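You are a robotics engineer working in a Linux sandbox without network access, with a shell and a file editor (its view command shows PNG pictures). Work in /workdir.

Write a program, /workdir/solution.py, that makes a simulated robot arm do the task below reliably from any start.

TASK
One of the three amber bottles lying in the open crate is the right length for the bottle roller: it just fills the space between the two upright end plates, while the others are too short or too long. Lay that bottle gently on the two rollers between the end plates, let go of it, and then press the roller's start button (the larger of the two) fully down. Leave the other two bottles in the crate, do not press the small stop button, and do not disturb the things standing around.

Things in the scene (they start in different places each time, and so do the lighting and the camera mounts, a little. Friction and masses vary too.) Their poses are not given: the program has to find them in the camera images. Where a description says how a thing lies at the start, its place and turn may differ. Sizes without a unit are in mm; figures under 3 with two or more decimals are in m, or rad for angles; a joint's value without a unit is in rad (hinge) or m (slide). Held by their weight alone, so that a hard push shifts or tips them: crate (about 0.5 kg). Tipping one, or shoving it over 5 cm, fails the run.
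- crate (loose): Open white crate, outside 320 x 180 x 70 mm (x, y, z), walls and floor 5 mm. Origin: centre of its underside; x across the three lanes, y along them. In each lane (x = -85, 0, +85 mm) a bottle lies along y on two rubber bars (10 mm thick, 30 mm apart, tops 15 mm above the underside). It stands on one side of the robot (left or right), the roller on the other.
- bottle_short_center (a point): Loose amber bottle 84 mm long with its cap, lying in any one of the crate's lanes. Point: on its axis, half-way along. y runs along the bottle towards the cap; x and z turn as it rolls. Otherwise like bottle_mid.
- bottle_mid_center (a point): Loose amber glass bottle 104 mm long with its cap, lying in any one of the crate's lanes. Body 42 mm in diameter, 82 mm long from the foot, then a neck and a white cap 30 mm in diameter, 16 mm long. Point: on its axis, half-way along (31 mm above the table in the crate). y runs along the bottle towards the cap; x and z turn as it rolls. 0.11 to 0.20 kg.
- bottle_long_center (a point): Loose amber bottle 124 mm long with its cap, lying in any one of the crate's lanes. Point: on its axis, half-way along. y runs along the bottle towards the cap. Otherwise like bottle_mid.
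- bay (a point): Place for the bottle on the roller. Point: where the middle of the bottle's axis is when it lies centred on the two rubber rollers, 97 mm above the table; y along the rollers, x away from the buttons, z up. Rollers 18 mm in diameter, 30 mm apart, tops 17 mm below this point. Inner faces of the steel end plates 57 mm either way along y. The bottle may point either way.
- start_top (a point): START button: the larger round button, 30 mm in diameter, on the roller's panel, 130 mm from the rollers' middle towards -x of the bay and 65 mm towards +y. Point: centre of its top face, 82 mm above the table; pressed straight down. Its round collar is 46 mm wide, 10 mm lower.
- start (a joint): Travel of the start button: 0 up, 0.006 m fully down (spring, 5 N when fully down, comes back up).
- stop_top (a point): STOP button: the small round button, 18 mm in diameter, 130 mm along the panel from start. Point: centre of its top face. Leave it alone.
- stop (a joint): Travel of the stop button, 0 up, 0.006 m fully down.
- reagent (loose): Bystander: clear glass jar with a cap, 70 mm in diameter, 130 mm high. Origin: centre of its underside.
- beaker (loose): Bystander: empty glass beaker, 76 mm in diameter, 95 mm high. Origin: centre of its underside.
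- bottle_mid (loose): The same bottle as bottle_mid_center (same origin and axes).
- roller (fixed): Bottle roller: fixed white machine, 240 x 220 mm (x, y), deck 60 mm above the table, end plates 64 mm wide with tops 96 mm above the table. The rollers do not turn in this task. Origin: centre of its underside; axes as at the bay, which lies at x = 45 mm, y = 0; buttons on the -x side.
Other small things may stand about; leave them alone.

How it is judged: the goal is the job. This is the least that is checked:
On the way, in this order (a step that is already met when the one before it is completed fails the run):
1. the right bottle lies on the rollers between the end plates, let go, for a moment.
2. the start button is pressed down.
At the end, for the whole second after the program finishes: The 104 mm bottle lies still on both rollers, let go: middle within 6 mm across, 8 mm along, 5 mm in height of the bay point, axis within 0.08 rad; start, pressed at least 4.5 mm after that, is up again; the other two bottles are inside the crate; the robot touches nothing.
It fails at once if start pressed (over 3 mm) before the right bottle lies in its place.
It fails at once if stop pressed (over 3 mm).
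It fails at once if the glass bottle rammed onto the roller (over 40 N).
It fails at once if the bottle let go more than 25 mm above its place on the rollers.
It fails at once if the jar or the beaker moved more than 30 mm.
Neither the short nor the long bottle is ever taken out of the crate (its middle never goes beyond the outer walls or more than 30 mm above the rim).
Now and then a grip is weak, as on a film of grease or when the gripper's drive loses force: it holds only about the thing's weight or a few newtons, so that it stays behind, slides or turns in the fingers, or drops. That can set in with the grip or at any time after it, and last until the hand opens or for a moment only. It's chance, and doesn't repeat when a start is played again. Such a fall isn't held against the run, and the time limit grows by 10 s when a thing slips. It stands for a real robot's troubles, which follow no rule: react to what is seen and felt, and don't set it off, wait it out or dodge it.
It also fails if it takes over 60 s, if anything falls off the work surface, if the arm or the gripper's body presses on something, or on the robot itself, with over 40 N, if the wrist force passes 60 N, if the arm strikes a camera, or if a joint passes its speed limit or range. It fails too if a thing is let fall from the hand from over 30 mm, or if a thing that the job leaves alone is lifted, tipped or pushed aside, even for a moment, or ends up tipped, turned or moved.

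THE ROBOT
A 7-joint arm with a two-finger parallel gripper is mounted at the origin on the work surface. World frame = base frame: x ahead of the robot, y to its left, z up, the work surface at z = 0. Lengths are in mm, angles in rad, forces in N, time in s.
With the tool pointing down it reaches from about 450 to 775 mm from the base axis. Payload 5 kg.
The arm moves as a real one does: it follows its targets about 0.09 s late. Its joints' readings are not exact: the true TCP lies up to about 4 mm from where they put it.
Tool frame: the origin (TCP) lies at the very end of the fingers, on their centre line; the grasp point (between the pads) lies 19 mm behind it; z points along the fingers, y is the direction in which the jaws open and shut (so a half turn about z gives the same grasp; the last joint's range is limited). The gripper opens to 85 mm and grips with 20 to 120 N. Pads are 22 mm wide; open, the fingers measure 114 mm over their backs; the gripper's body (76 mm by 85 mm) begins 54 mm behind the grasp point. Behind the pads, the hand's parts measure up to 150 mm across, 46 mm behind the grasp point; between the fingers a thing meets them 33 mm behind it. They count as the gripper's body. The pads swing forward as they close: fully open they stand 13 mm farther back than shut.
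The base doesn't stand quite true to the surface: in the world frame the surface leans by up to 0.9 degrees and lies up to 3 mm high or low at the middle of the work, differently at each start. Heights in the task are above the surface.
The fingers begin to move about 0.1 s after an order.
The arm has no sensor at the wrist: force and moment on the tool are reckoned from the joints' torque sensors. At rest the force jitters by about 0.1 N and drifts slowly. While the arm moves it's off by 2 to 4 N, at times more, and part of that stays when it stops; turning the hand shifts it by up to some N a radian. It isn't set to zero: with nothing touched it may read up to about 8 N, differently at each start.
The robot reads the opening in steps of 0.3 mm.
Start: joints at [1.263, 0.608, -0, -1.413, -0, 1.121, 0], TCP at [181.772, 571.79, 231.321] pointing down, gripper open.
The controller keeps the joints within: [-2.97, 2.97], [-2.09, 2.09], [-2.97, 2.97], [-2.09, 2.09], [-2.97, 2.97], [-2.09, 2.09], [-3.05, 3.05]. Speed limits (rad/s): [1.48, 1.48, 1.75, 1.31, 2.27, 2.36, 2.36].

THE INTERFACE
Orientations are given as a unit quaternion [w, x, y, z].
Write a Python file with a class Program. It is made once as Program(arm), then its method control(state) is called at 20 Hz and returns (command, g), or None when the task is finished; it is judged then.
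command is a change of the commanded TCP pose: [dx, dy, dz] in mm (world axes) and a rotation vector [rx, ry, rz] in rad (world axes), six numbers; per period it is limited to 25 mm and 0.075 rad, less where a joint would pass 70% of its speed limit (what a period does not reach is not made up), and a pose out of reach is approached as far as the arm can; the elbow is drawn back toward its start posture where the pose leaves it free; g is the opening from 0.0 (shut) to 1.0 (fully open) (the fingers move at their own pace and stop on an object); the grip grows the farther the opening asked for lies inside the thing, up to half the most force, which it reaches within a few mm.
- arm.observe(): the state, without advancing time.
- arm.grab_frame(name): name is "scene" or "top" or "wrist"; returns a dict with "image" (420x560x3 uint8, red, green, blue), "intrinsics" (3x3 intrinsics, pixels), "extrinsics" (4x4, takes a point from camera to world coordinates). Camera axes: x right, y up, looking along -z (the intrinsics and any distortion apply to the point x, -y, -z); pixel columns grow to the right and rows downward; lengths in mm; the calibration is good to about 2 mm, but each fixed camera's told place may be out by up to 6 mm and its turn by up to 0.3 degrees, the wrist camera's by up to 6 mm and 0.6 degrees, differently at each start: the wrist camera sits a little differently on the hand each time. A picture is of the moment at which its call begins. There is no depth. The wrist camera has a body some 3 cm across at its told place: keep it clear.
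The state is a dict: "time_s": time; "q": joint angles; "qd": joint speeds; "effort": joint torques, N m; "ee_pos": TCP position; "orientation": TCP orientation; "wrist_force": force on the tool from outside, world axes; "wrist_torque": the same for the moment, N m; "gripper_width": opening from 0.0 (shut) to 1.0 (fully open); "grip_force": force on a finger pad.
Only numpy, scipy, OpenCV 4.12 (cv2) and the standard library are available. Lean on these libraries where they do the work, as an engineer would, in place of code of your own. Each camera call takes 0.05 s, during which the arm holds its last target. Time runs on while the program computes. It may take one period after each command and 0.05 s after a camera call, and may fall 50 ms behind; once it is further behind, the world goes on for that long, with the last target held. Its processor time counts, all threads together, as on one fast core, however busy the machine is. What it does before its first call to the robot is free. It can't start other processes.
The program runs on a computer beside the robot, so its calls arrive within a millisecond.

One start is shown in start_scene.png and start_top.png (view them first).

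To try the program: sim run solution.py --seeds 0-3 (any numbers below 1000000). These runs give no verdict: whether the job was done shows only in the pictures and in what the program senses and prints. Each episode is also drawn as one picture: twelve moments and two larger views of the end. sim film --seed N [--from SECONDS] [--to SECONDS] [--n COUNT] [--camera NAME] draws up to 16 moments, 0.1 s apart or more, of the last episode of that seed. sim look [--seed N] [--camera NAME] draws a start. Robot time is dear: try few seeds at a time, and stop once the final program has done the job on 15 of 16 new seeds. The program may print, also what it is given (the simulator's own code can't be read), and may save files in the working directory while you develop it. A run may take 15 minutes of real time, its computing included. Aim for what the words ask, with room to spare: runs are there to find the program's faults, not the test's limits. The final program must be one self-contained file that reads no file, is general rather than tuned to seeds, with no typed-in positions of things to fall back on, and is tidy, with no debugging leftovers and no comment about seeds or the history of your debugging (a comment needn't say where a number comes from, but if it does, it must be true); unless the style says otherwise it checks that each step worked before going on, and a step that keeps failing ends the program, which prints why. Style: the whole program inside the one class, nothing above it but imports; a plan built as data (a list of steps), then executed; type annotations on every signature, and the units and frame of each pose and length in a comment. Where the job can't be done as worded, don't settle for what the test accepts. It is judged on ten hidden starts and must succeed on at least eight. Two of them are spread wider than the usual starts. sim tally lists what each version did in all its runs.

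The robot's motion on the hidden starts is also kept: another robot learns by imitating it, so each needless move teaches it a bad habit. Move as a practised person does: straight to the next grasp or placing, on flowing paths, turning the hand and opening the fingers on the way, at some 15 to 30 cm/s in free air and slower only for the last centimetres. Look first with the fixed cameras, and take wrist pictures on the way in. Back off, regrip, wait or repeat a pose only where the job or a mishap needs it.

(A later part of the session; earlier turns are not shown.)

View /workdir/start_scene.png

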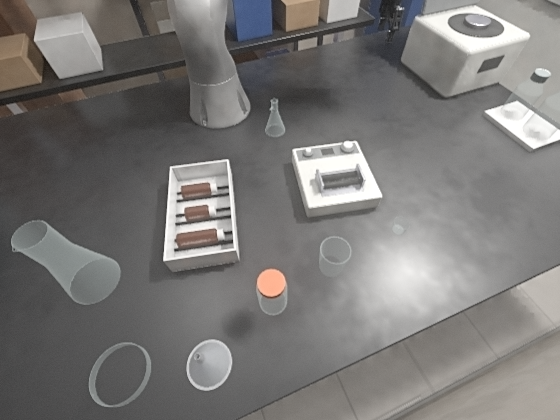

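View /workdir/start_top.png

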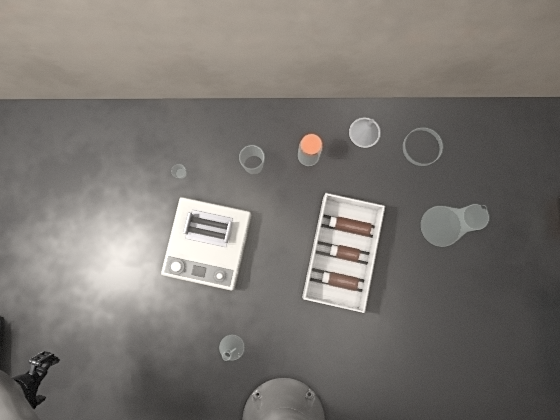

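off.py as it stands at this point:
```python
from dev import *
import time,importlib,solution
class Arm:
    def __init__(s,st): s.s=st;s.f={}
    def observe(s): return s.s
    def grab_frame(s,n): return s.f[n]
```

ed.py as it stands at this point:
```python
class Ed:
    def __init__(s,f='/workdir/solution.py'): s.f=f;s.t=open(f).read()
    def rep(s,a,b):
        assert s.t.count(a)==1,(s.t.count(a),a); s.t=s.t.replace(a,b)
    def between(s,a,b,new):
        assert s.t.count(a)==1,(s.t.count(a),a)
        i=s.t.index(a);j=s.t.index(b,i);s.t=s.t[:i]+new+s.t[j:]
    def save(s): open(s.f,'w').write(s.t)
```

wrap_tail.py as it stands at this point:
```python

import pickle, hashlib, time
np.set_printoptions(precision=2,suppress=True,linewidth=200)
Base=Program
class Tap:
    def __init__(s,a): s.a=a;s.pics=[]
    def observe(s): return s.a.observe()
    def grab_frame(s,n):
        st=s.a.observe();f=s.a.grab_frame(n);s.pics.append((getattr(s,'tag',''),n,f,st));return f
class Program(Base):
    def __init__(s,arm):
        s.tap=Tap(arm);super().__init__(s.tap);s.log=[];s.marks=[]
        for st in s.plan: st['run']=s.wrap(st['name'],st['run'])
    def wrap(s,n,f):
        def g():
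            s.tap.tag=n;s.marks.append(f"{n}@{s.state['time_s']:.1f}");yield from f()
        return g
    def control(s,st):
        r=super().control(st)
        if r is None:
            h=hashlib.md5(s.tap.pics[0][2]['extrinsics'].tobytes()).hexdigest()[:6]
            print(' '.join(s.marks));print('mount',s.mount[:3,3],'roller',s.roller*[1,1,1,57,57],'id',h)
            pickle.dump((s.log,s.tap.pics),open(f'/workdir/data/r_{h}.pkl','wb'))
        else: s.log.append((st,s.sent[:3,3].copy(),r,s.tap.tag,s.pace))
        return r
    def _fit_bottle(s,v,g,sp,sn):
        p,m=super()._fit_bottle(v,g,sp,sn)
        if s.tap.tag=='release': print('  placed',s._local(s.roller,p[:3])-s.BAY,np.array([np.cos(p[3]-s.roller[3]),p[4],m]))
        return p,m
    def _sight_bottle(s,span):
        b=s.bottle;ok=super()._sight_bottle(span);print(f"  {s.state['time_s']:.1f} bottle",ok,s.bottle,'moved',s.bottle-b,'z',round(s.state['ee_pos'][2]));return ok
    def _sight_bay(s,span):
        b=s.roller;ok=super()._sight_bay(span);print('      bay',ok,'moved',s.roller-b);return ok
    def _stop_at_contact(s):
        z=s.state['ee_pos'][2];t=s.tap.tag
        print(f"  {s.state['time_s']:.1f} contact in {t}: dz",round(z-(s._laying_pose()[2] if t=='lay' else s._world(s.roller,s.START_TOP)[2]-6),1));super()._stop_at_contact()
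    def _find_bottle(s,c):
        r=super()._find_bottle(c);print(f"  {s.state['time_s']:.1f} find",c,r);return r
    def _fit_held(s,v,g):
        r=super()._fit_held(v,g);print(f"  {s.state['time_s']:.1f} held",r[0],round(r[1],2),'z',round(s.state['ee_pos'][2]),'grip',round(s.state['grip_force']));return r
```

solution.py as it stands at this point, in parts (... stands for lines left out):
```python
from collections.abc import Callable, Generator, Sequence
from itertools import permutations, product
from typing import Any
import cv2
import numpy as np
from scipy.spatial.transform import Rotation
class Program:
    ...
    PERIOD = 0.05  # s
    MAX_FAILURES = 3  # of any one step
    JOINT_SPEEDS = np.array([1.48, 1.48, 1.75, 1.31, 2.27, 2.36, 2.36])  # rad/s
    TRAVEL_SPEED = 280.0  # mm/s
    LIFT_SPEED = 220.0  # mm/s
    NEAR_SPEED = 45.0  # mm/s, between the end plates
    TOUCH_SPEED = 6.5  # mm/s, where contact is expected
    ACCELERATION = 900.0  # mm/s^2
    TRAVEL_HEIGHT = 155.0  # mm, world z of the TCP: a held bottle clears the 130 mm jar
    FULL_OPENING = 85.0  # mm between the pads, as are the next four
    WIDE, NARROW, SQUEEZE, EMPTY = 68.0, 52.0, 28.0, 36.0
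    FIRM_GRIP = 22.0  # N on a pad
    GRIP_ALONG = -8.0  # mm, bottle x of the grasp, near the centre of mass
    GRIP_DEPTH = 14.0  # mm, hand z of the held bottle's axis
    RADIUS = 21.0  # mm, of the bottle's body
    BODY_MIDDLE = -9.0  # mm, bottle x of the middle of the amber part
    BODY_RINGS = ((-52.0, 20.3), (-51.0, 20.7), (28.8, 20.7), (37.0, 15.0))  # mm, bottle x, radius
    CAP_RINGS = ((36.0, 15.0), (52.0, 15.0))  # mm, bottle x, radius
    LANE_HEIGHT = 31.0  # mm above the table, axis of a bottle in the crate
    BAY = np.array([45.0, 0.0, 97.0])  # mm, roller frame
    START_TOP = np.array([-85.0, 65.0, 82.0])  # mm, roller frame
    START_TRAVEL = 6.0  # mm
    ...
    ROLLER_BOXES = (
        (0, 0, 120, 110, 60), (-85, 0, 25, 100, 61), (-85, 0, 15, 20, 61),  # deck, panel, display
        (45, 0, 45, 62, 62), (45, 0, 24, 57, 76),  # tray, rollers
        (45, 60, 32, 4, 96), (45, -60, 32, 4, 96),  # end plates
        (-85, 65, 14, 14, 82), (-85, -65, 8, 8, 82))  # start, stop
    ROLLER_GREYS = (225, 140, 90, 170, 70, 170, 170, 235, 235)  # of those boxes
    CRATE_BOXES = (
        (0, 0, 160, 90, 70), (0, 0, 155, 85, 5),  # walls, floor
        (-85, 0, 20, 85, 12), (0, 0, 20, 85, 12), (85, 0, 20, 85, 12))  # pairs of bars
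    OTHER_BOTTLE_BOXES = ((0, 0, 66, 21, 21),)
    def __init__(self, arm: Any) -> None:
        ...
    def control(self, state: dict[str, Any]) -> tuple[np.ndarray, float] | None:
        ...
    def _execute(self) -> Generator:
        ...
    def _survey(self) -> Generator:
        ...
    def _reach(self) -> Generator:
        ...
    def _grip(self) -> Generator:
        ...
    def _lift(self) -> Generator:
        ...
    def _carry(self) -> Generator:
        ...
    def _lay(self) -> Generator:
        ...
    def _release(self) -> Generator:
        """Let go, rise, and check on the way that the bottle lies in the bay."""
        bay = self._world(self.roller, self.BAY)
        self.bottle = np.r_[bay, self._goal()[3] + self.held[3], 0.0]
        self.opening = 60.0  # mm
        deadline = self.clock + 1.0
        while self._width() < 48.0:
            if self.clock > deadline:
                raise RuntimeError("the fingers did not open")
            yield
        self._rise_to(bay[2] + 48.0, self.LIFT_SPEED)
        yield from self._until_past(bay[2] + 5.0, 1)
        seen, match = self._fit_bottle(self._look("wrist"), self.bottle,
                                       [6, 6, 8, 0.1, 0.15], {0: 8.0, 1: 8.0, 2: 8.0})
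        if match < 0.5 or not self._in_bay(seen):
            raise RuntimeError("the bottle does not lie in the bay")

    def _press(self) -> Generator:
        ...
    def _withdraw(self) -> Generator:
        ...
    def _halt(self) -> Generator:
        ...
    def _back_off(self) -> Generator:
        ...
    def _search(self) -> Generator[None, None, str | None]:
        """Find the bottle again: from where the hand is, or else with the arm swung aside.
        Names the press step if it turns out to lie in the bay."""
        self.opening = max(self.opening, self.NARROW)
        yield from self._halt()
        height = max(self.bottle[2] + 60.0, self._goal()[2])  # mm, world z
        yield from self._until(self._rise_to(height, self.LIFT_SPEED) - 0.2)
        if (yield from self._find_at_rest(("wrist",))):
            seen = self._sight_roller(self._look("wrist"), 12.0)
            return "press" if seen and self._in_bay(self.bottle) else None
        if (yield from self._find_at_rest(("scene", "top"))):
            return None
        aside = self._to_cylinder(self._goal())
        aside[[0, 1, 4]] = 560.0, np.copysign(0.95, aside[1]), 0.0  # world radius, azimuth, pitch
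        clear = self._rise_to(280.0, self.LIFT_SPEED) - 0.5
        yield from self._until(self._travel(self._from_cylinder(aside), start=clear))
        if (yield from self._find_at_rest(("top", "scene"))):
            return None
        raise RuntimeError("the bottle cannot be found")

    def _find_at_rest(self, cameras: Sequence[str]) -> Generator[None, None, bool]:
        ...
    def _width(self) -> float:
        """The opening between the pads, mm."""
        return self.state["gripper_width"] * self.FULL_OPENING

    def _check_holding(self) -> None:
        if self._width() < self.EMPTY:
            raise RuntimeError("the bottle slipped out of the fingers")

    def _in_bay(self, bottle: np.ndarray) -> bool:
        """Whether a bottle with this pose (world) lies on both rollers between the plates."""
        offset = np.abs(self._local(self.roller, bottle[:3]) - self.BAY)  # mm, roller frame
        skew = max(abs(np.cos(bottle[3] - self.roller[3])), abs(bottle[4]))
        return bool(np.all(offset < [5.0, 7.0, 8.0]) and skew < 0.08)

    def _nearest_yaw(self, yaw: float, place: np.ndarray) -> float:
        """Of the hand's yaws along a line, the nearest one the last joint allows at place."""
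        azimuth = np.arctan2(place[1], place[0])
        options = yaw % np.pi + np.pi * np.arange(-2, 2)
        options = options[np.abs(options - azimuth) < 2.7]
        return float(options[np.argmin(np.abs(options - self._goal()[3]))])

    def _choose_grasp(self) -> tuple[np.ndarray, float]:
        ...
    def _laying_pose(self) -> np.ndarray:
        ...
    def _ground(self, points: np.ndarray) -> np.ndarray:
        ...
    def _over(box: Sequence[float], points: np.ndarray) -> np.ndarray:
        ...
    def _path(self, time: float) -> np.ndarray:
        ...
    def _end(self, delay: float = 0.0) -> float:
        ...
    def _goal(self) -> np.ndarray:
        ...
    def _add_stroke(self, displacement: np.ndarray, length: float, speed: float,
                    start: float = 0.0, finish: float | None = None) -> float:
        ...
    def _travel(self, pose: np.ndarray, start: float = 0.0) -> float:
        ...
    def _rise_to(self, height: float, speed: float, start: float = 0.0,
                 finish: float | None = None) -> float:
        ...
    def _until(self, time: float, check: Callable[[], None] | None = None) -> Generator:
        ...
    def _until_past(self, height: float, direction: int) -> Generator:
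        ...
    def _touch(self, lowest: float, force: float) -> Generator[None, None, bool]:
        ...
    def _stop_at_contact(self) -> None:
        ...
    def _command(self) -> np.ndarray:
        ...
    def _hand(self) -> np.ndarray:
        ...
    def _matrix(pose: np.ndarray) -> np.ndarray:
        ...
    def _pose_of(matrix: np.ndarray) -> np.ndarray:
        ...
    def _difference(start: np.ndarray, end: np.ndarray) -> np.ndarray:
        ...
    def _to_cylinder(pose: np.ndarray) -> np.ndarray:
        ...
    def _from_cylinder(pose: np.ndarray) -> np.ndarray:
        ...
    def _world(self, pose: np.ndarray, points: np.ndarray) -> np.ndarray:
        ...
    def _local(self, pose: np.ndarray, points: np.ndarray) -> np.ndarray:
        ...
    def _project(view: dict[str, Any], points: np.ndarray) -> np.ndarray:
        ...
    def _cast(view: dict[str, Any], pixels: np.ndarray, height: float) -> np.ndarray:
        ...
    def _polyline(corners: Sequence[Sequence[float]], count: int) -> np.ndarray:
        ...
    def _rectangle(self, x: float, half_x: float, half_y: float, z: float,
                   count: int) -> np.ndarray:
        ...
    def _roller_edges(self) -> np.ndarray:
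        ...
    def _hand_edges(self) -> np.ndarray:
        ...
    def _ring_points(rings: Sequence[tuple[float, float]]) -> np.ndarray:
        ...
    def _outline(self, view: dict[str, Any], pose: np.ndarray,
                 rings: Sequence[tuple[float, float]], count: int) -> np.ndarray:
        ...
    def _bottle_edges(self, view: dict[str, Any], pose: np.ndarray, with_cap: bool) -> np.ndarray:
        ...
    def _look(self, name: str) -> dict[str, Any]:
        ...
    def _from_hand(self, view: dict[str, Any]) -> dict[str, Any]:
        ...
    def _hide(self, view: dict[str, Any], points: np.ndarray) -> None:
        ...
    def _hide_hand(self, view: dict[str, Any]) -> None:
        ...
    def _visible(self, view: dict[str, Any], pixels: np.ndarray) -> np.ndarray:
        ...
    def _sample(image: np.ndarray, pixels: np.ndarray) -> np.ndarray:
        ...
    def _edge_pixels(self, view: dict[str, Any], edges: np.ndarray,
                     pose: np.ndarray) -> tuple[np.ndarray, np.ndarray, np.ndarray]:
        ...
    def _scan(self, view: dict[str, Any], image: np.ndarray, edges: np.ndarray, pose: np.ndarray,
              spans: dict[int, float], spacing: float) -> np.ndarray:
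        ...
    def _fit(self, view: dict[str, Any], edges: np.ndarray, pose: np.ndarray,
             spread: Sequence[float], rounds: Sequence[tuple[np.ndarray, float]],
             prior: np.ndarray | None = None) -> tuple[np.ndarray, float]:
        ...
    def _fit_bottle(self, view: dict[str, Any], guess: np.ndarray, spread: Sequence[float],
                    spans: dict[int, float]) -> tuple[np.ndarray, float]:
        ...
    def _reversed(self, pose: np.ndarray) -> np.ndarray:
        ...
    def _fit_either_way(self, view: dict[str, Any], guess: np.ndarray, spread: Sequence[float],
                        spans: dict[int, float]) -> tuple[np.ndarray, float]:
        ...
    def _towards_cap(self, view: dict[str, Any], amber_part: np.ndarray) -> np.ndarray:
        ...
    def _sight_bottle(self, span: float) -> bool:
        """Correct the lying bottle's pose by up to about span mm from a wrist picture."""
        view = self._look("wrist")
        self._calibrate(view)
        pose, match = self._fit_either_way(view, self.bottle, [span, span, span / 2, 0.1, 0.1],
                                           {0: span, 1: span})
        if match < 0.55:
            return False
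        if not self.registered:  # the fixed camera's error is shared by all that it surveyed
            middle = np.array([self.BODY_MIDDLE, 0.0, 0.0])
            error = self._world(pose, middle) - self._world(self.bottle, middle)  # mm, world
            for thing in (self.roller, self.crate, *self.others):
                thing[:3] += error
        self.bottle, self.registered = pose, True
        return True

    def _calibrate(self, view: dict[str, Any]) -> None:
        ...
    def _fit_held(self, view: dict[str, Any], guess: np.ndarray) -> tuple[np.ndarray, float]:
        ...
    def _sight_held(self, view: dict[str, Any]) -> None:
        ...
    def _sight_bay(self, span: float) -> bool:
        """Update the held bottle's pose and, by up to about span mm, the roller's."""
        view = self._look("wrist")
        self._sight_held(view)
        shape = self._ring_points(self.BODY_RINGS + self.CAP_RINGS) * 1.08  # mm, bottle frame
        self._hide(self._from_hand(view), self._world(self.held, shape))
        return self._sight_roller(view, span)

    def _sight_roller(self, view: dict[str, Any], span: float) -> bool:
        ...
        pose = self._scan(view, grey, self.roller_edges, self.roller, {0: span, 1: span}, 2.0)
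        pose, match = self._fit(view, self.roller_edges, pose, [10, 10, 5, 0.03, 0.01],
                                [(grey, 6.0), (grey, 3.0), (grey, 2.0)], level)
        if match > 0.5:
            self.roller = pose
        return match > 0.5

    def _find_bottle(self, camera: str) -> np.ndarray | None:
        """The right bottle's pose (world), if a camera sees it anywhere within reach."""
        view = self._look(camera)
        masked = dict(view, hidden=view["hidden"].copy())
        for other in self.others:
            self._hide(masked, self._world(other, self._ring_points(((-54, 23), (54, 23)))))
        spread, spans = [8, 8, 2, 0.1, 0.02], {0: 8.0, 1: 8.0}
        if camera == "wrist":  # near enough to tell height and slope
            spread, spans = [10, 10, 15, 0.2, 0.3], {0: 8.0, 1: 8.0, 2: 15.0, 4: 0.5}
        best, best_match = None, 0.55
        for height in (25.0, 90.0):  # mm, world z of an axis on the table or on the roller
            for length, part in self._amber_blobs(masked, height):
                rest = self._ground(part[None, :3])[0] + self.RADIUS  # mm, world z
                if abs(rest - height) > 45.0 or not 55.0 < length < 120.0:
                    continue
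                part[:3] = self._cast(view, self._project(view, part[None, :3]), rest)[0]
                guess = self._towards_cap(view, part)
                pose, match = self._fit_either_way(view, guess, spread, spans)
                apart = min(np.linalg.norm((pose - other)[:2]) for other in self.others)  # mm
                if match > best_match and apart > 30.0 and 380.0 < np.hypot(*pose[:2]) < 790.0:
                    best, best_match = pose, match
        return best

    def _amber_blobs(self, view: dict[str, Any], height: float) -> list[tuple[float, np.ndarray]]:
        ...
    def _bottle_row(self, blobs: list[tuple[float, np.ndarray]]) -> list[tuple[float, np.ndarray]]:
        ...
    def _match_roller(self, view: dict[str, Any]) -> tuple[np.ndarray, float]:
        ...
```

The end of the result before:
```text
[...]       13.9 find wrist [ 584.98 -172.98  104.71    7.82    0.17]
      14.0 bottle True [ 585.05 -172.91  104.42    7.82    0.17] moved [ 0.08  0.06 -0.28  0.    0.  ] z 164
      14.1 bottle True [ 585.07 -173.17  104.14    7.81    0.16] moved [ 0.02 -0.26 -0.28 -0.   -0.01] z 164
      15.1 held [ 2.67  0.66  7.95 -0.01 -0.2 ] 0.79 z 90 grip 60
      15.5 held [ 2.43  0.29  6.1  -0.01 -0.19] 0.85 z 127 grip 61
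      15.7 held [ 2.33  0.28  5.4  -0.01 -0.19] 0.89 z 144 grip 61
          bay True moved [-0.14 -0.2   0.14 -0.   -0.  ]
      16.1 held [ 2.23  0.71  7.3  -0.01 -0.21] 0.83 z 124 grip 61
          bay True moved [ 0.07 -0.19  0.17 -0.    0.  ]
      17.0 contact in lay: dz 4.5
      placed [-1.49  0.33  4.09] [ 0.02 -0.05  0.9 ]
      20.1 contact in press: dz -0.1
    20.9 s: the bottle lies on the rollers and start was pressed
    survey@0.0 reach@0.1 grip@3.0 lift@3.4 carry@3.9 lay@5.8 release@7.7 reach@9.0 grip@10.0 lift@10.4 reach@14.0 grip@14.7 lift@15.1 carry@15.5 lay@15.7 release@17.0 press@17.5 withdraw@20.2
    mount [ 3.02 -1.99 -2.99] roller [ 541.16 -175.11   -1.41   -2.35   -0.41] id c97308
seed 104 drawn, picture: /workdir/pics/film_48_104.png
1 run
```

```bash
cd /workdir; cat > t7.py <<'E'
from off import *
log,pics=pickle.load(open('data/r_c97308.pkl','rb'));a=Arm(pics[0][3]);a.f={'top':pics[0][2]};p=solution.Program(a);list(p._survey());ims=[]
def use(k): a.s=p.state=k[3];a.f={'wrist':k[2]}
for k in pics[1:3]: use(k);p._calibrate(p._look('wrist'))
p.roller=np.array([541.16,-175.11,-1.41,-.041,-.007]);g=np.r_[p._world(p.roller,p.BAY),1.53,0]
for k in pics[7:9]:
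    use(k);v=p._look('wrist');s,m=p._fit_bottle(v,g,[6,6,8,.1,.15],{0:8,1:8,2:8});print(s,m)
    for q in (s,g): ims.append(draw(k[2],p._edge_pixels(v,p._bottle_edges(v,q,1),q)[1],4)[480:1500,1000:1450])
ims.append(cv2.cvtColor(cv2.resize(np.clip(v['amber']*5,0,255).astype(np.uint8),None,fx=4,fy=4),8)[480:1500,1000:1450])
cv2.imwrite('z.png',np.hstack(ims))
E
python3 t7.py
```

View /workdir/z.png

```text
[ 585.33 -174.02   99.34    1.54    0.09] 0.800566983122363
[ 585.19 -172.98  102.04    1.53    0.12] 0.8071428571428572
```

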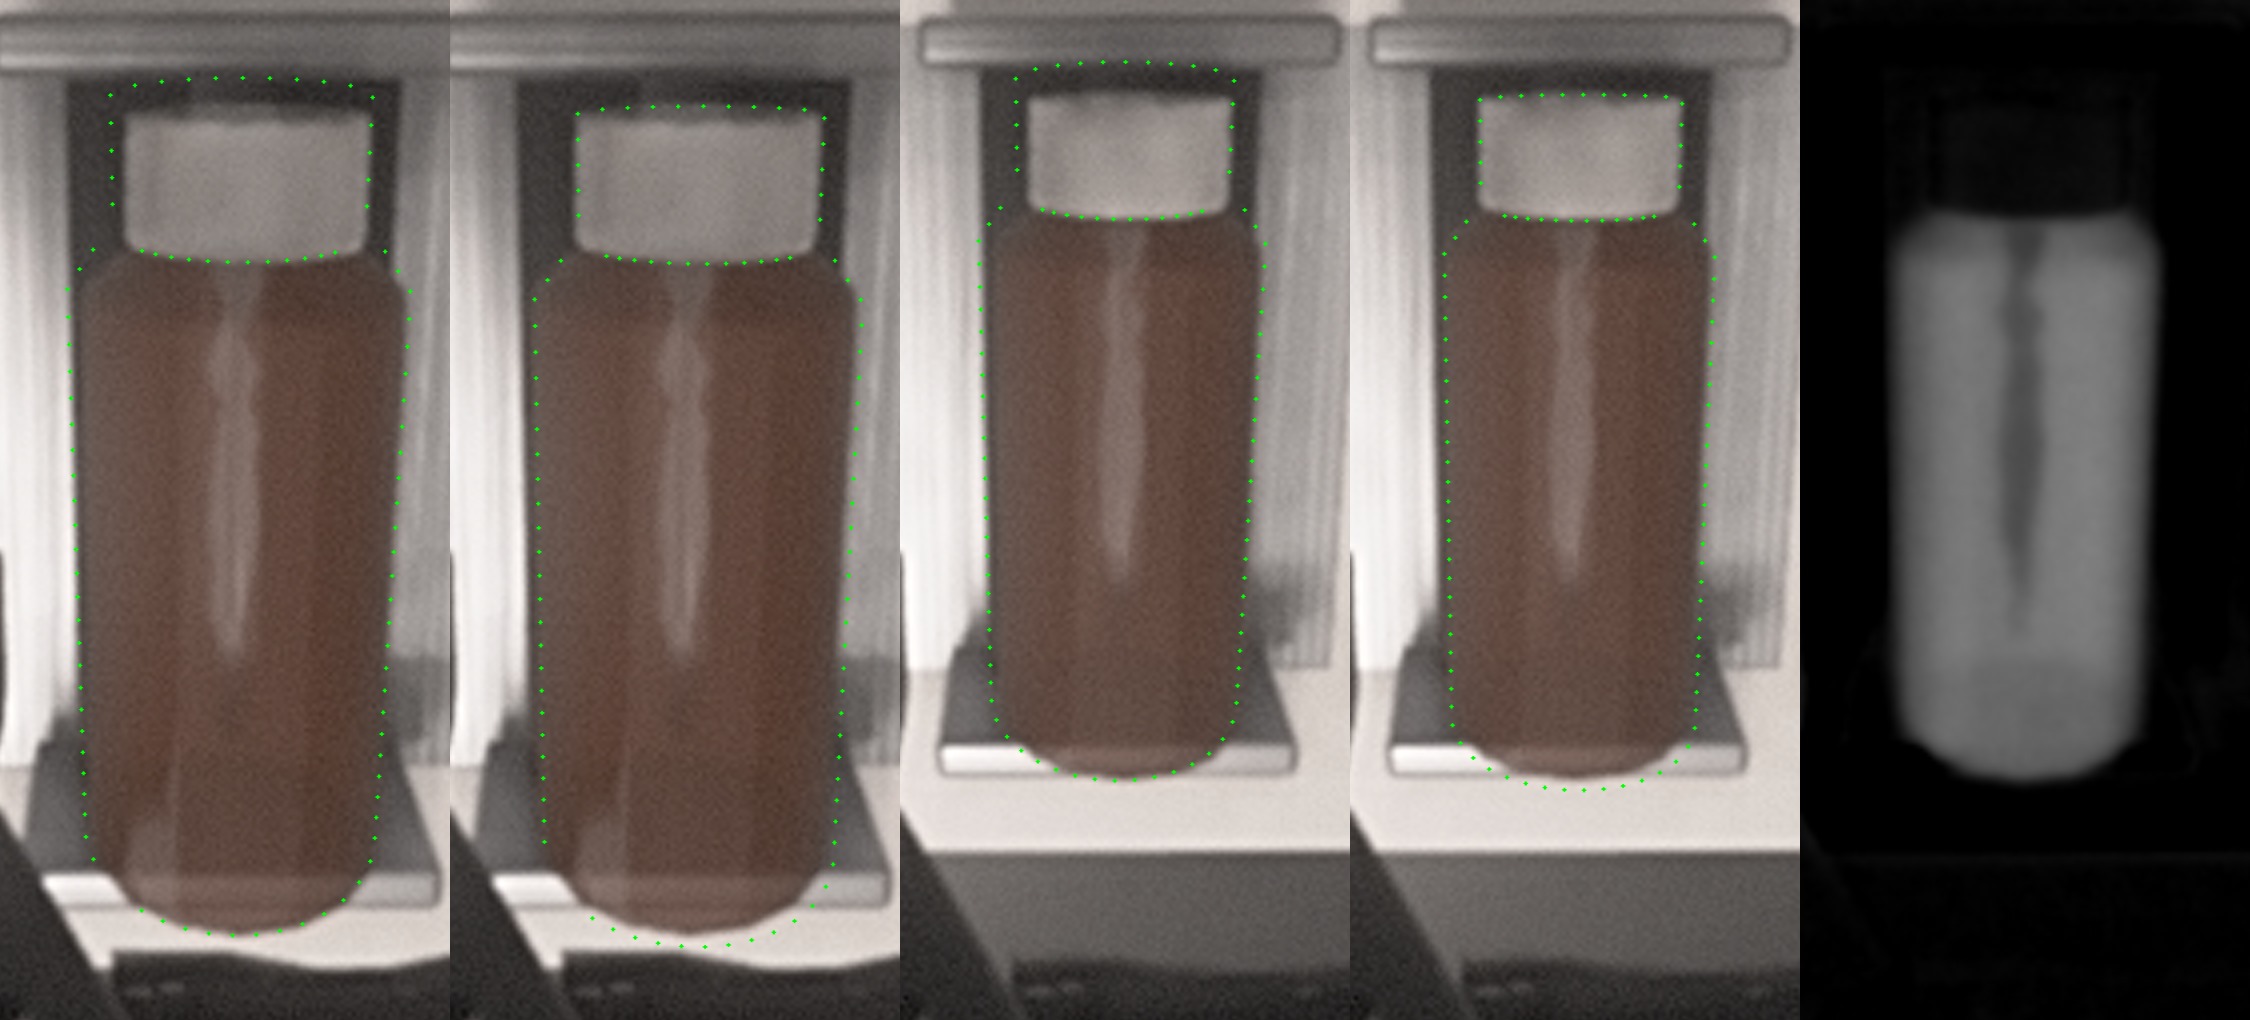

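```bash
cd /workdir; cat > t8.py <<'E'
from off import *
import glob,sys
cases=[]
for fn in sorted(glob.glob('data/r_*.pkl')):
    log,pics=pickle.load(open(fn,'rb'));a=Arm(pics[0][3]);a.f={'top':pics[0][2]};p=solution.Program(a);list(p._survey())
    def use(k): a.s=p.state=k[3];a.f={'wrist':k[2]}
    for k in pics[1:3]: use(k);p._sight_bottle(22)
    use(pics[2]);v2=p._look('wrist');b2=p.bottle
    use(pics[3]);g=p._pose_of(np.linalg.inv(p._hand())@p._matrix(p.bottle));p.held=p._fit_held(p._look('wrist'),g*[1,0,1,1,1])[0];hz=p._world(p._pose_of(p._hand()),p.held[:3])
    cases.append((fn[7:13],'crate',p,v2,np.r_[hz,b2[3],0],p.roller));prev=None;n=0
    for k in pics[4:]:
        if k[1]!='wrist':continue
        use(k)
        if k[0] in('carry','lay') and k[3]['grip_force']>1: p._sight_bay(18)
        if k[0]=='release' and prev=='lay':
            bad=fn[7:13] in('43716a','2cc7e2') and n==0;n+=1
            cases.append((fn[7:13],'bad' if bad else 'bay',p,p._look('wrist'),np.r_[p._world(p.roller,p.BAY),p.roller[3]+np.pi/2,0],p.roller))
        prev=k[0]
if __name__=='__main__':
  for rings in (((-52,20.3),(-51,20.7)),((-52,18.5),(-50,20.7)),((-52,17),(-49,20.7)),((-51,19.5),(-50,20.7))):
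    solution.Program.BODY_RINGS=rings+((28.8,20.7),(37,15));print(rings)
    for kind in('crate','bay'):
        E=[]
        for h,k,p,v,g,r in cases:
            if k!=kind:continue
            F=solution.Program._fit;o=[]
            p._fit=lambda *x:(o.append(F(p,*x)),o[-1])[1]
            p._fit_bottle(v,g,[6,6,8,.1,.15],{0:8,1:8,2:8});del p._fit
            E.append([x for s,m in o for x in (p._local(g,s[:3])[0],s[2]-g[2],s[4]*100,m)])
        E=np.array(E);print(' ',kind,len(E),'mean',E.mean(0),'sd',E.std(0),'max',abs(E).max(0))
E
python3 t8.py
```

```text
((-52, 20.3), (-51, 20.7))
  crate 18 mean [-0.42 -4.23 -1.74  0.99  0.14 -2.06  0.07  0.93] sd [0.72 0.97 1.48 0.03 0.45 0.72 1.17 0.06] max [1.55 6.29 4.26 1.   1.12 3.48 2.68 0.98]
  bay 16 mean [-0.01 -0.78  0.48  0.95  0.28  1.22  0.09  0.79] sd [0.93 2.15 2.19 0.06 0.84 1.88 2.67 0.11] max [2.1  3.82 6.59 1.   3.2  5.41 8.72 0.95]
((-52, 18.5), (-50, 20.7))
  crate 18 mean [-0.91 -3.71 -4.54  0.99  0.21 -0.56 -0.87  0.93] sd [0.67 1.03 1.86 0.03 0.5  1.45 2.04 0.04] max [1.83 5.8  7.56 1.   1.13 3.66 3.88 0.98]
  bay 16 mean [-0.24 -0.59 -0.48  0.95  0.16  1.78 -0.66  0.79] sd [0.93 2.08 2.03 0.07 0.71 1.77 1.96 0.09] max [2.11 3.61 4.3  1.   2.21 5.7  5.11 0.98]
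((-52, 17), (-49, 20.7))
  crate 18 mean [-1.21 -3.18 -6.66  0.98 -0.03 -0.07 -2.51  0.91] sd [0.67 1.   2.08 0.03 0.5  1.54 2.25 0.04] max [1.95 5.31 9.6  1.   1.   4.53 6.18 0.97]
  bay 16 mean [-0.43 -0.44 -1.31  0.94  0.11  1.77 -0.82  0.8 ] sd [0.91 1.99 2.25 0.07 0.61 1.68 1.48 0.09] max [2.35 3.73 4.62 1.   1.44 5.16 4.66 0.96]
((-51, 19.5), (-50, 20.7))
  crate 18 mean [-0.99 -3.25 -4.96  0.99  0.13 -0.18 -1.13  0.93] sd [0.61 1.11 1.72 0.03 0.51 1.37 2.03 0.03] max [1.91 5.38 7.76 1.   1.14 3.94 3.63 0.98]
  bay 16 mean [-0.3  -0.57 -0.61  0.95  0.11  1.67 -0.5   0.79] sd [0.92 2.05 2.12 0.07 0.79 1.78 1.96 0.09] max [2.13 3.56 4.19 1.   2.22 5.39 5.19 0.97]
```

```bash
cd /workdir; python3 - <<'E'
from ed import Ed
e=Ed()
e.between('''        seen, match = self._fit_bottle(self._look("wrist"), self.bottle,''','''            raise RuntimeError("the bottle does not lie''','''        if not self._lies_in_bay(self._look("wrist")):
''')
e.between('''            seen = self._sight_roller(self._look("wrist"), 12.0)''','''        if (yield from self._find_at_rest(("scene"''','''            view = self._look("wrist")
            return "press" if self._sight_roller(view, 12.0) and self._lies_in_bay(view) else None
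''')
e.between("    def _in_bay(","    def _nearest_yaw","")
e.rep("    def _find_bottle(",'''    def _lies_in_bay(self, view: dict[str, Any]) -> bool:
        """Whether a wrist view shows the bottle on both rollers. It is fitted level and at the
        bay's height; one that rests on an end plate is then 5 mm or more off along the rollers."""
        yaw = self.roller[3] + np.copysign(np.pi / 2, np.sin(self.bottle[3] - self.roller[3]))
        seated = np.r_[self._world(self.roller, self.BAY), yaw, 0.0]  # pose, world
        pose, match = self._fit_bottle(view, seated, [6, 6, 0.3, 0.05, 0.002], {0: 10.0, 1: 10.0})
        offset = self._local(seated, pose[:3])[:2]  # mm along and across the rollers
        return bool(match > 0.5 and np.all(np.abs(offset) < 4.0) and abs(pose[3] - yaw) < 0.06)

    def _find_bottle(''')
e.save()
E
cat > t9.py <<'E'
from t8 import *
def test(h,k,p,v):
    F=solution.Program._fit_bottle;o=[]
    p._fit_bottle=lambda *x:(o.append((F(p,*x),x[1])),o[-1][0])[1]
    ok=p._lies_in_bay(v);(s,m),g=o[0];print(h,k,ok,p._local(g,s[:3]),round(s[3]-g[3],3),round(m,2))
for h,k,p,v,g,r in cases:
    if k!='crate': p.roller=r;test(h,k,p,v)
# pictures from the search, at rest
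for h,idx in (('c97308',(8,9)),('43716a',(8,9)),('2cc7e2',(8,9))):
    log,pics=pickle.load(open(f'data/r_{h}.pkl','rb'));p=[c[2] for c in cases if c[0]==h][0]
    for i in idx:
        p.arm.s=p.state=pics[i][3];p.arm.f={'wrist':pics[i][2]};v=p._look('wrist');print(p._sight_roller(v,12),end=' ');test(h,'search',p,v)
E
python3 t9.py; awk 'length>100{print FILENAME": "FNR}' solution.py
```

```text
0a1feb bay True [-0.09  0.77  0.06] -0.003 0.82
21dbd1 bay True [-0.21  0.69  0.13] -0.008 0.87
2cc7e2 bad False [-5.62  1.83  0.08] -0.016 0.45
2cc7e2 bay True [0.64 0.24 0.1 ] -0.001 0.8
2db527 bay True [0.3  0.08 0.07] -0.0 0.82
3ef6d0 bay True [0.42 0.76 0.02] -0.0 0.83
43716a bad False [-7.68 -1.25  0.07] 0.06 0.42
43716a bay True [-0.59  0.09  0.17] -0.0 0.71
45871b bay True [0.04 0.41 0.16] -0.004 0.98
688348 bay True [ 0.45  0.3  -0.01] 0.0 0.76
b90b8f bay True [-0.15  0.67  0.2 ] 0.002 0.89
bbb4d6 bay True [0.52 0.06 0.2 ] -0.001 0.93
be84ce bay True [-0.27  0.63  0.23] -0.002 0.89
c97308 bay True [ 0.35  0.53 -0.11] -0.005 0.75
c97308 bay True [0.88 0.67 0.08] -0.007 0.81
ce4203 bay True [0.05 0.35 0.1 ] -0.005 0.99
d1fe5d bay True [-0.29  0.35  0.03] -0.005 0.85
fd2195 bay True [-0.69  0.28 -0.02] -0.005 0.89
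True c97308 search True [0.1  1.14 0.06] -0.021 0.72
True c97308 search True [0.07 0.84 0.03] -0.019 0.68
True 43716a search False [-14.28  -1.03  -0.  ] 0.039 0.42
True 43716a search False [-13.13  -0.83   0.02] 0.031 0.46
True 2cc7e2 search False [-15.71   0.71   0.03] -0.004 0.35
True 2cc7e2 search False [-13.67   0.35   0.04] -0.001 0.35
```

```bash
cd /workdir; sim run solution.py --seeds 200-207 | grep -v '^  printed'
```

```text
seed 200: ran (15.57 s, 0.12 s of it while the program computed)
  peaks (forces smoothed over 0.04 s; joint_speed as a share of its limit): {'wrist_N': 20.6, 'joint_speed': 0.54}
    3.6 s: lift failed: the grip gave way, so the bottle was put back
    14.3 s: the bottle lies on the rollers and start was pressed
seed 201: ran (13.02 s, 0.12 s of it while the program computed)
  peaks (forces smoothed over 0.04 s; joint_speed as a share of its limit): {'wrist_N': 23.63, 'joint_speed': 0.55}
    11.7 s: the bottle lies on the rollers and start was pressed
seed 202: ran (13.27 s, 0.12 s of it while the program computed)
  peaks (forces smoothed over 0.04 s; joint_speed as a share of its limit): {'wrist_N': 22.28, 'joint_speed': 0.54}
    12.0 s: the bottle lies on the rollers and start was pressed
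seed 203: ran (13.32 s, 0.12 s of it while the program computed)
  peaks (forces smoothed over 0.04 s; joint_speed as a share of its limit): {'wrist_N': 21.08, 'joint_speed': 0.52}
    12.0 s: the bottle lies on the rollers and start was pressed
seed 204: ran (13.37 s, 0.12 s of it while the program computed)
  peaks (forces smoothed over 0.04 s; joint_speed as a share of its limit): {'wrist_N': 18.47, 'joint_speed': 0.53}
    12.1 s: the bottle lies on the rollers and start was pressed
seed 205: ran (13.57 s, 0.12 s of it while the program computed)
  peaks (forces smoothed over 0.04 s; joint_speed as a share of its limit): {'wrist_N': 22.44, 'joint_speed': 0.54}
    12.3 s: the bottle lies on the rollers and start was pressed
seed 206: ran (13.27 s, 0.12 s of it while the program computed)
  peaks (forces smoothed over 0.04 s; joint_speed as a share of its limit): {'wrist_N': 21.24, 'joint_speed': 0.57}
    12.0 s: the bottle lies on the rollers and start was pressed
seed 207: ran (13.52 s, 0.12 s of it while the program computed)
  peaks (forces smoothed over 0.04 s; joint_speed as a share of its limit): {'wrist_N': 16.41, 'joint_speed': 0.55}
    12.2 s: the bottle lies on the rollers and start was pressed
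seed 200 drawn, picture: /workdir/pics/film_56_200.png
seed 201 drawn, picture: /workdir/pics/film_56_201.png
seed 202 drawn, picture: /workdir/pics/film_56_202.png
seed 203 drawn, picture: /workdir/pics/film_56_203.png
seed 204 drawn, picture: /workdir/pics/film_56_204.png
seed 205 drawn, picture: /workdir/pics/film_56_205.png
seed 206 drawn, picture: /workdir/pics/film_56_206.png
seed 207 drawn, picture: /workdir/pics/film_56_207.png
8 run
```

```bash
cd /workdir; sim run solution.py --seeds 208-215 | grep -v '^  printed'; python3 - <<'E'
import cv2,numpy as np,glob
ims=[]
for i in range(200,216):
    im=cv2.imread(glob.glob(f'pics/film_*_{i}.png')[0])[675:,600:][110:330,130:470];im=cv2.resize(im,None,fx=1.6,fy=1.6,interpolation=cv2.INTER_CUBIC);cv2.putText(im,str(i),(5,20),0,.7,(0,255,0),2);ims.append(im)
cv2.imwrite('z.png',np.vstack([np.hstack(ims[i:i+4]) for i in range(0,16,4)]))
E
```

View /workdir/z.png

View /workdir/pics/film_56_200.png

```text
seed 208: ran (13.07 s, 0.12 s of it while the program computed)
  peaks (forces smoothed over 0.04 s; joint_speed as a share of its limit): {'wrist_N': 24.55, 'joint_speed': 0.55}
    11.8 s: the bottle lies on the rollers and start was pressed
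seed 209: ran (15.07 s, 0.12 s of it while the program computed)
  peaks (forces smoothed over 0.04 s; joint_speed as a share of its limit): {'wrist_N': 23.3, 'joint_speed': 0.42}
    13.8 s: the bottle lies on the rollers and start was pressed
seed 210: ran (15.57 s, 0.12 s of it while the program computed)
  peaks (forces smoothed over 0.04 s; joint_speed as a share of its limit): {'wrist_N': 17.75, 'joint_speed': 0.39}
    14.3 s: the bottle lies on the rollers and start was pressed
seed 211: ran (12.87 s, 0.12 s of it while the program computed)
  peaks (forces smoothed over 0.04 s; joint_speed as a share of its limit): {'wrist_N': 22.03, 'joint_speed': 0.53}
    11.6 s: the bottle lies on the rollers and start was pressed
seed 212: ran (15.12 s, 0.12 s of it while the program computed)
  peaks (forces smoothed over 0.04 s; joint_speed as a share of its limit): {'wrist_N': 17.71, 'joint_speed': 0.43}
    13.8 s: the bottle lies on the rollers and start was pressed
seed 213: ran (14.02 s, 0.12 s of it while the program computed)
  peaks (forces smoothed over 0.04 s; joint_speed as a share of its limit): {'wrist_N': 15.22, 'joint_speed': 0.31}
    12.7 s: the bottle lies on the rollers and start was pressed
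seed 214: ran (13.17 s, 0.12 s of it while the program computed)
  peaks (forces smoothed over 0.04 s; joint_speed as a share of its limit): {'wrist_N': 17.59, 'joint_speed': 0.5}
    11.9 s: the bottle lies on the rollers and start was pressed
seed 215: ran (13.47 s, 0.12 s of it while the program computed)
  peaks (forces smoothed over 0.04 s; joint_speed as a share of its limit): {'wrist_N': 18.82, 'joint_speed': 0.56}
    12.2 s: the bottle lies on the rollers and start was pressed
seed 208 drawn, picture: /workdir/pics/film_64_208.png
seed 209 drawn, picture: /workdir/pics/film_64_209.png
seed 210 drawn, picture: /workdir/pics/film_64_210.png
seed 211 drawn, picture: /workdir/pics/film_64_211.png
seed 212 drawn, picture: /workdir/pics/film_64_212.png
seed 213 drawn, picture: /workdir/pics/film_64_213.png
seed 214 drawn, picture: /workdir/pics/film_64_214.png
seed 215 drawn, picture: /workdir/pics/film_64_215.png
8 run
```

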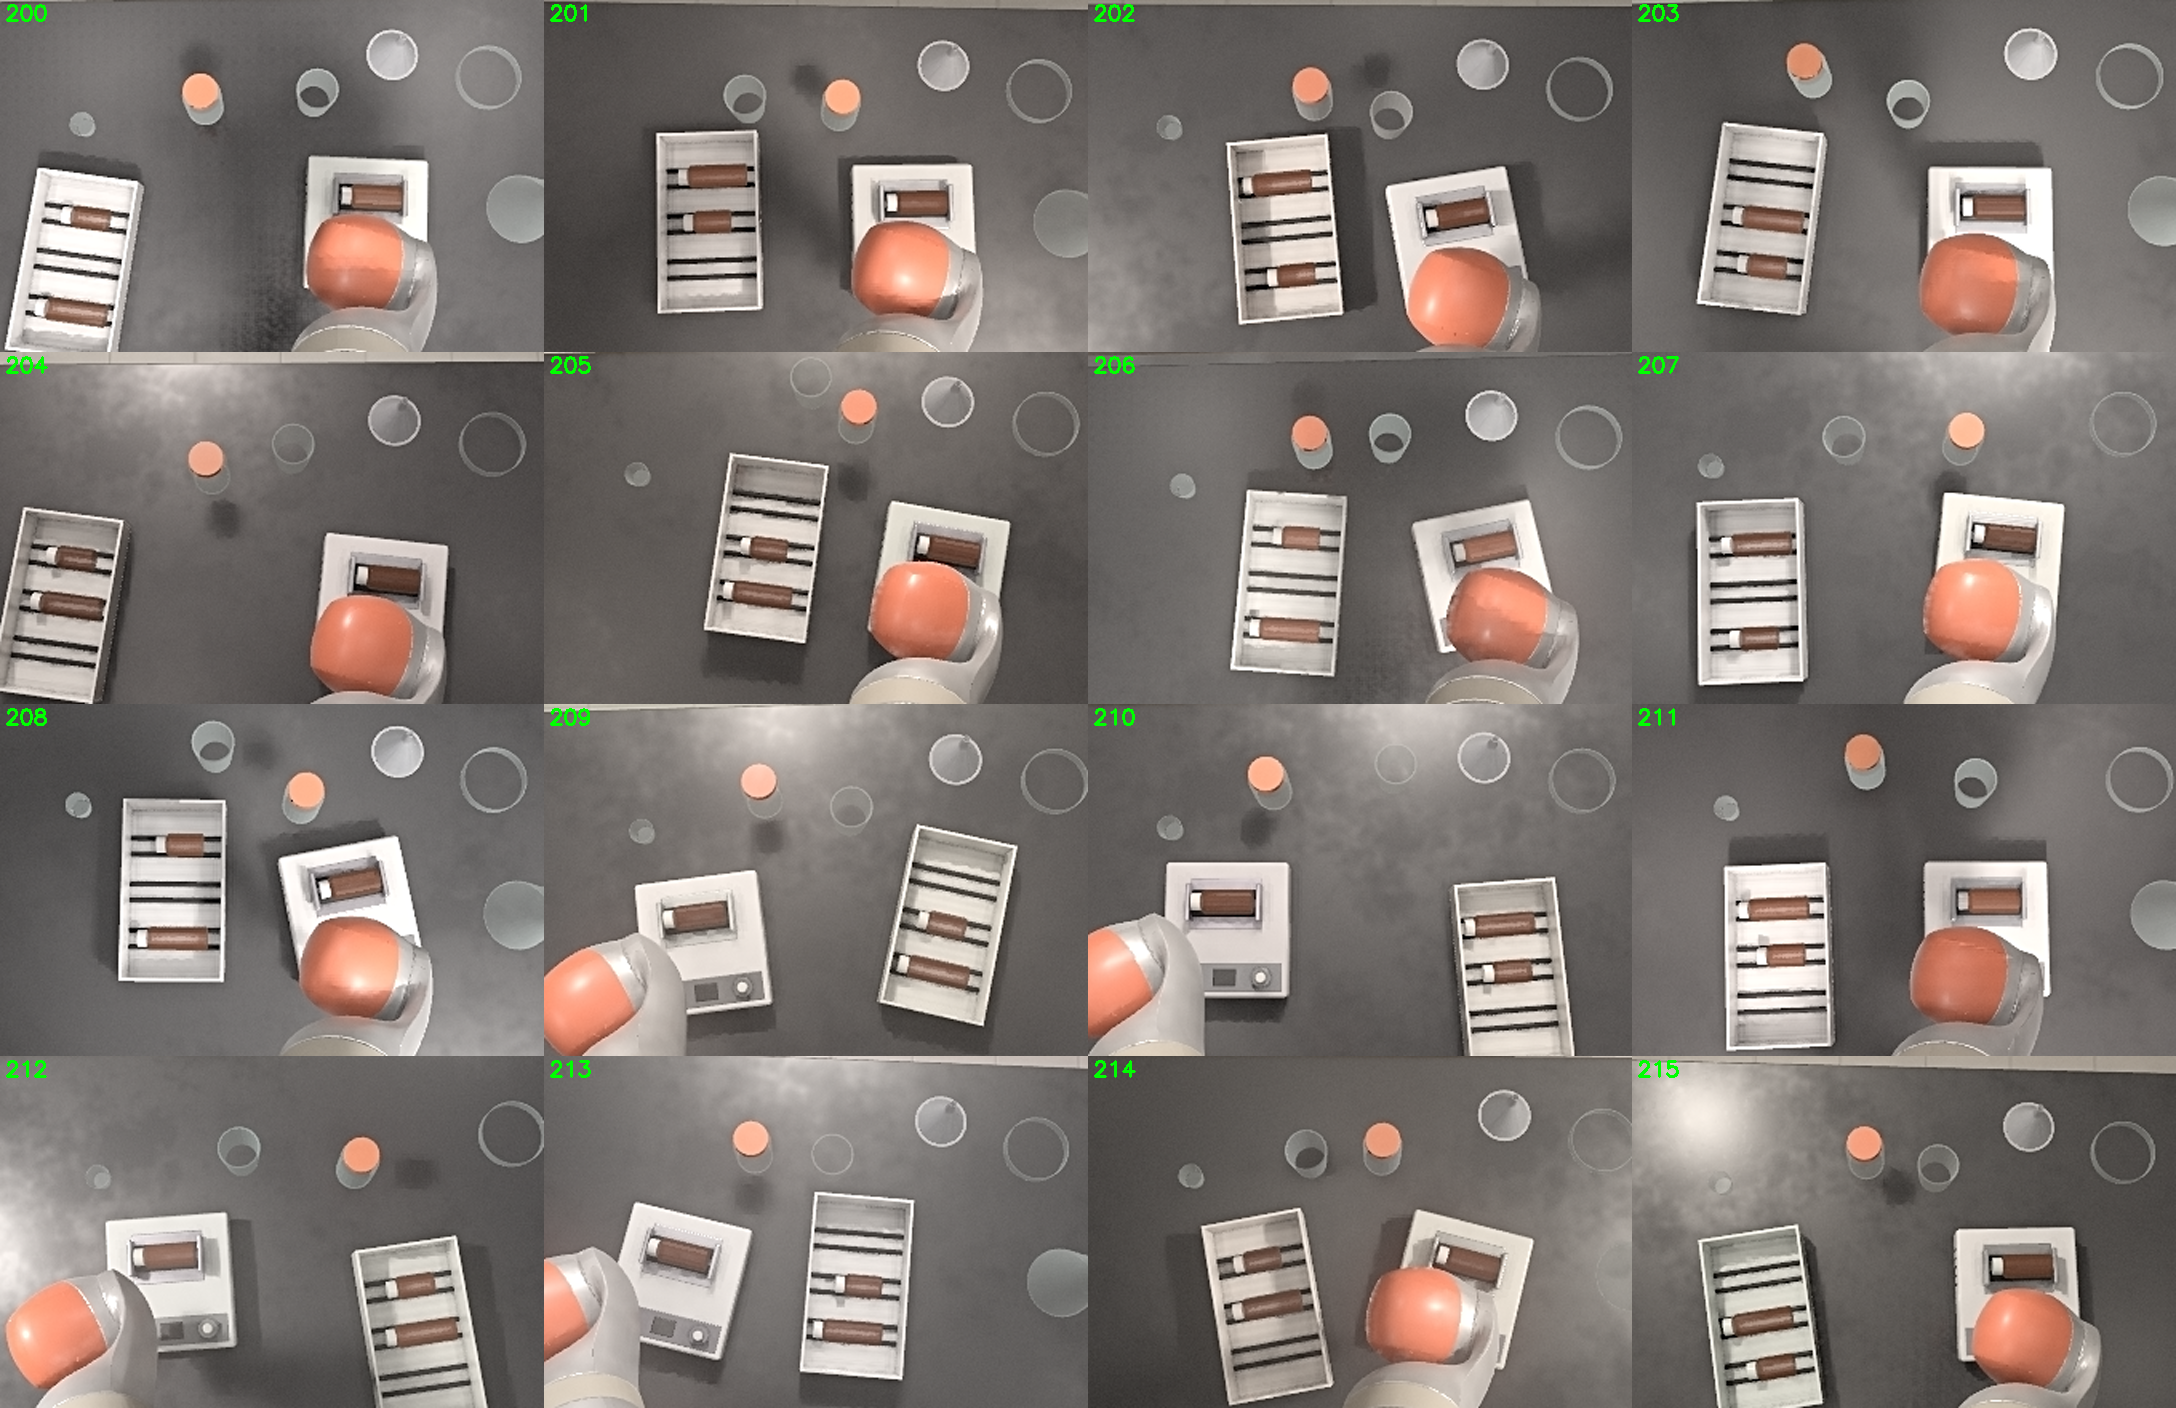

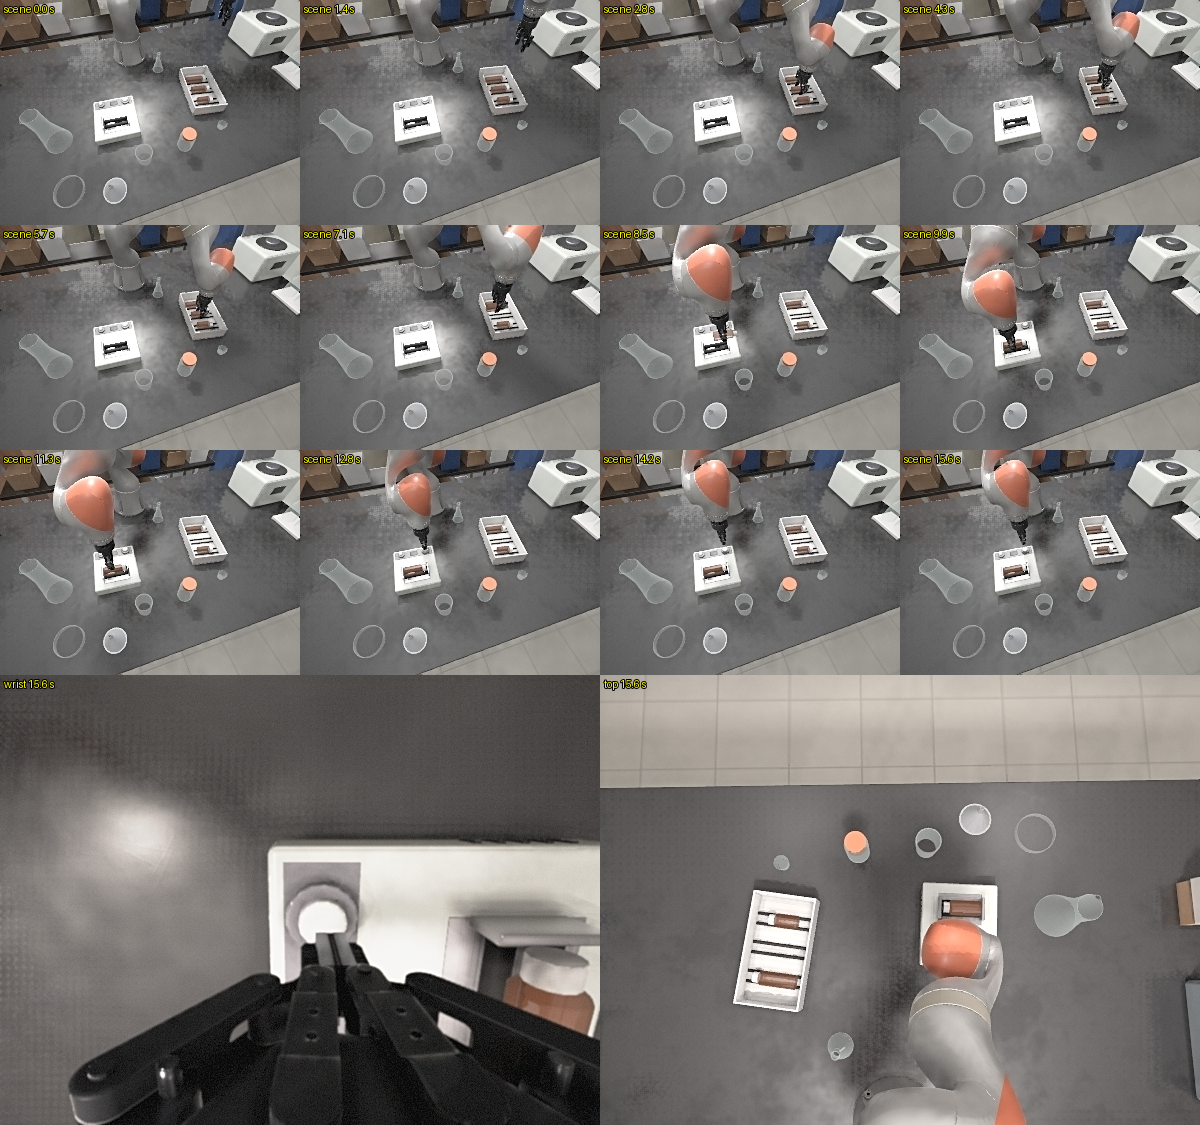

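```bash
cd /workdir; python3 - <<'E'
import ast,re
s=open('solution.py').read();t=ast.parse(s)
print([type(n).__name__ for n in t.body])
for n in ast.walk(t):
    if isinstance(n,ast.Lambda):print('lambda')
    if isinstance(n,ast.FunctionDef):
        if n.returns is None or any(a.annotation is None for a in n.args.args if a.arg!='self'):print('unannotated',n.name)
        if len(re.findall(r'\b'+n.name+r'\b',s))<2:print('unused',n.name)
print([c for c in set(re.findall(r'\b[A-Z][A-Z_]{3,}\b',s)) if s.count(c)<2],re.findall(r'seed|open\(|debug',s))
E
sim tally solution.py | tail -25
```

```text
['ImportFrom', 'ImportFrom', 'ImportFrom', 'Import', 'Import', 'ImportFrom', 'ClassDef']
unused __init__
['TM_CCOEFF_NORMED', 'BORDER_REPLICATE', 'INTER_LINEAR', 'CC_STAT_AREA'] []
versions 1-1: 2 runs
version 2, grab.py: 16 runs, on seeds 0-15; peak wrist force 0 N, highest fall 0 mm, largest shift of a thing to be left alone 0 mm
version 3, explore.py: 2 runs, on seeds 0-1; peak wrist force 54 N, highest fall 4 mm, largest shift of a thing to be left alone 0 mm
version 4, devrun.py: 3 runs, on seeds 0-2; peak wrist force 18 N, highest fall 0 mm, largest shift of a thing to be left alone 0 mm
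version 5, devrun.py: 6 runs, on seeds 2-7; peak wrist force 20 N, highest fall 0 mm, largest shift of a thing to be left alone 0 mm
version 6, devrun.py: 5 runs, on seeds 8-12; peak wrist force 21 N, highest fall 111 mm, largest shift of a thing to be left alone 0 mm
version 7, devrun.py: 1 runs, on seeds 13; peak wrist force 16 N, highest fall 0 mm, largest shift of a thing to be left alone 0 mm
version 8, devrun.py: 1 runs, on seeds 14; peak wrist force 16 N, highest fall 0 mm, largest shift of a thing to be left alone 0 mm
version 9, devrun.py: 1 runs, on seeds 15; peak wrist force 18 N, highest fall 0 mm, largest shift of a thing to be left alone 0 mm
version 10, devrun.py: 2 runs, on seeds 15-16; peak wrist force 23 N, highest fall 5 mm, largest shift of a thing to be left alone 0 mm
version 11, solution.py: 8 runs, on seeds 100-107; peak wrist force 24 N, highest fall 1 mm, largest shift of a thing to be left alone 0 mm
version 12, devrun.py: 1 runs, on seeds 104; peak wrist force 25 N, highest fall 1 mm, largest shift of a thing to be left alone 0 mm
version 13, solution.py as it stands: 16 runs, on seeds 200-215; peak wrist force 25 N, highest fall 0 mm, largest shift of a thing to be left alone 0 mm
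```

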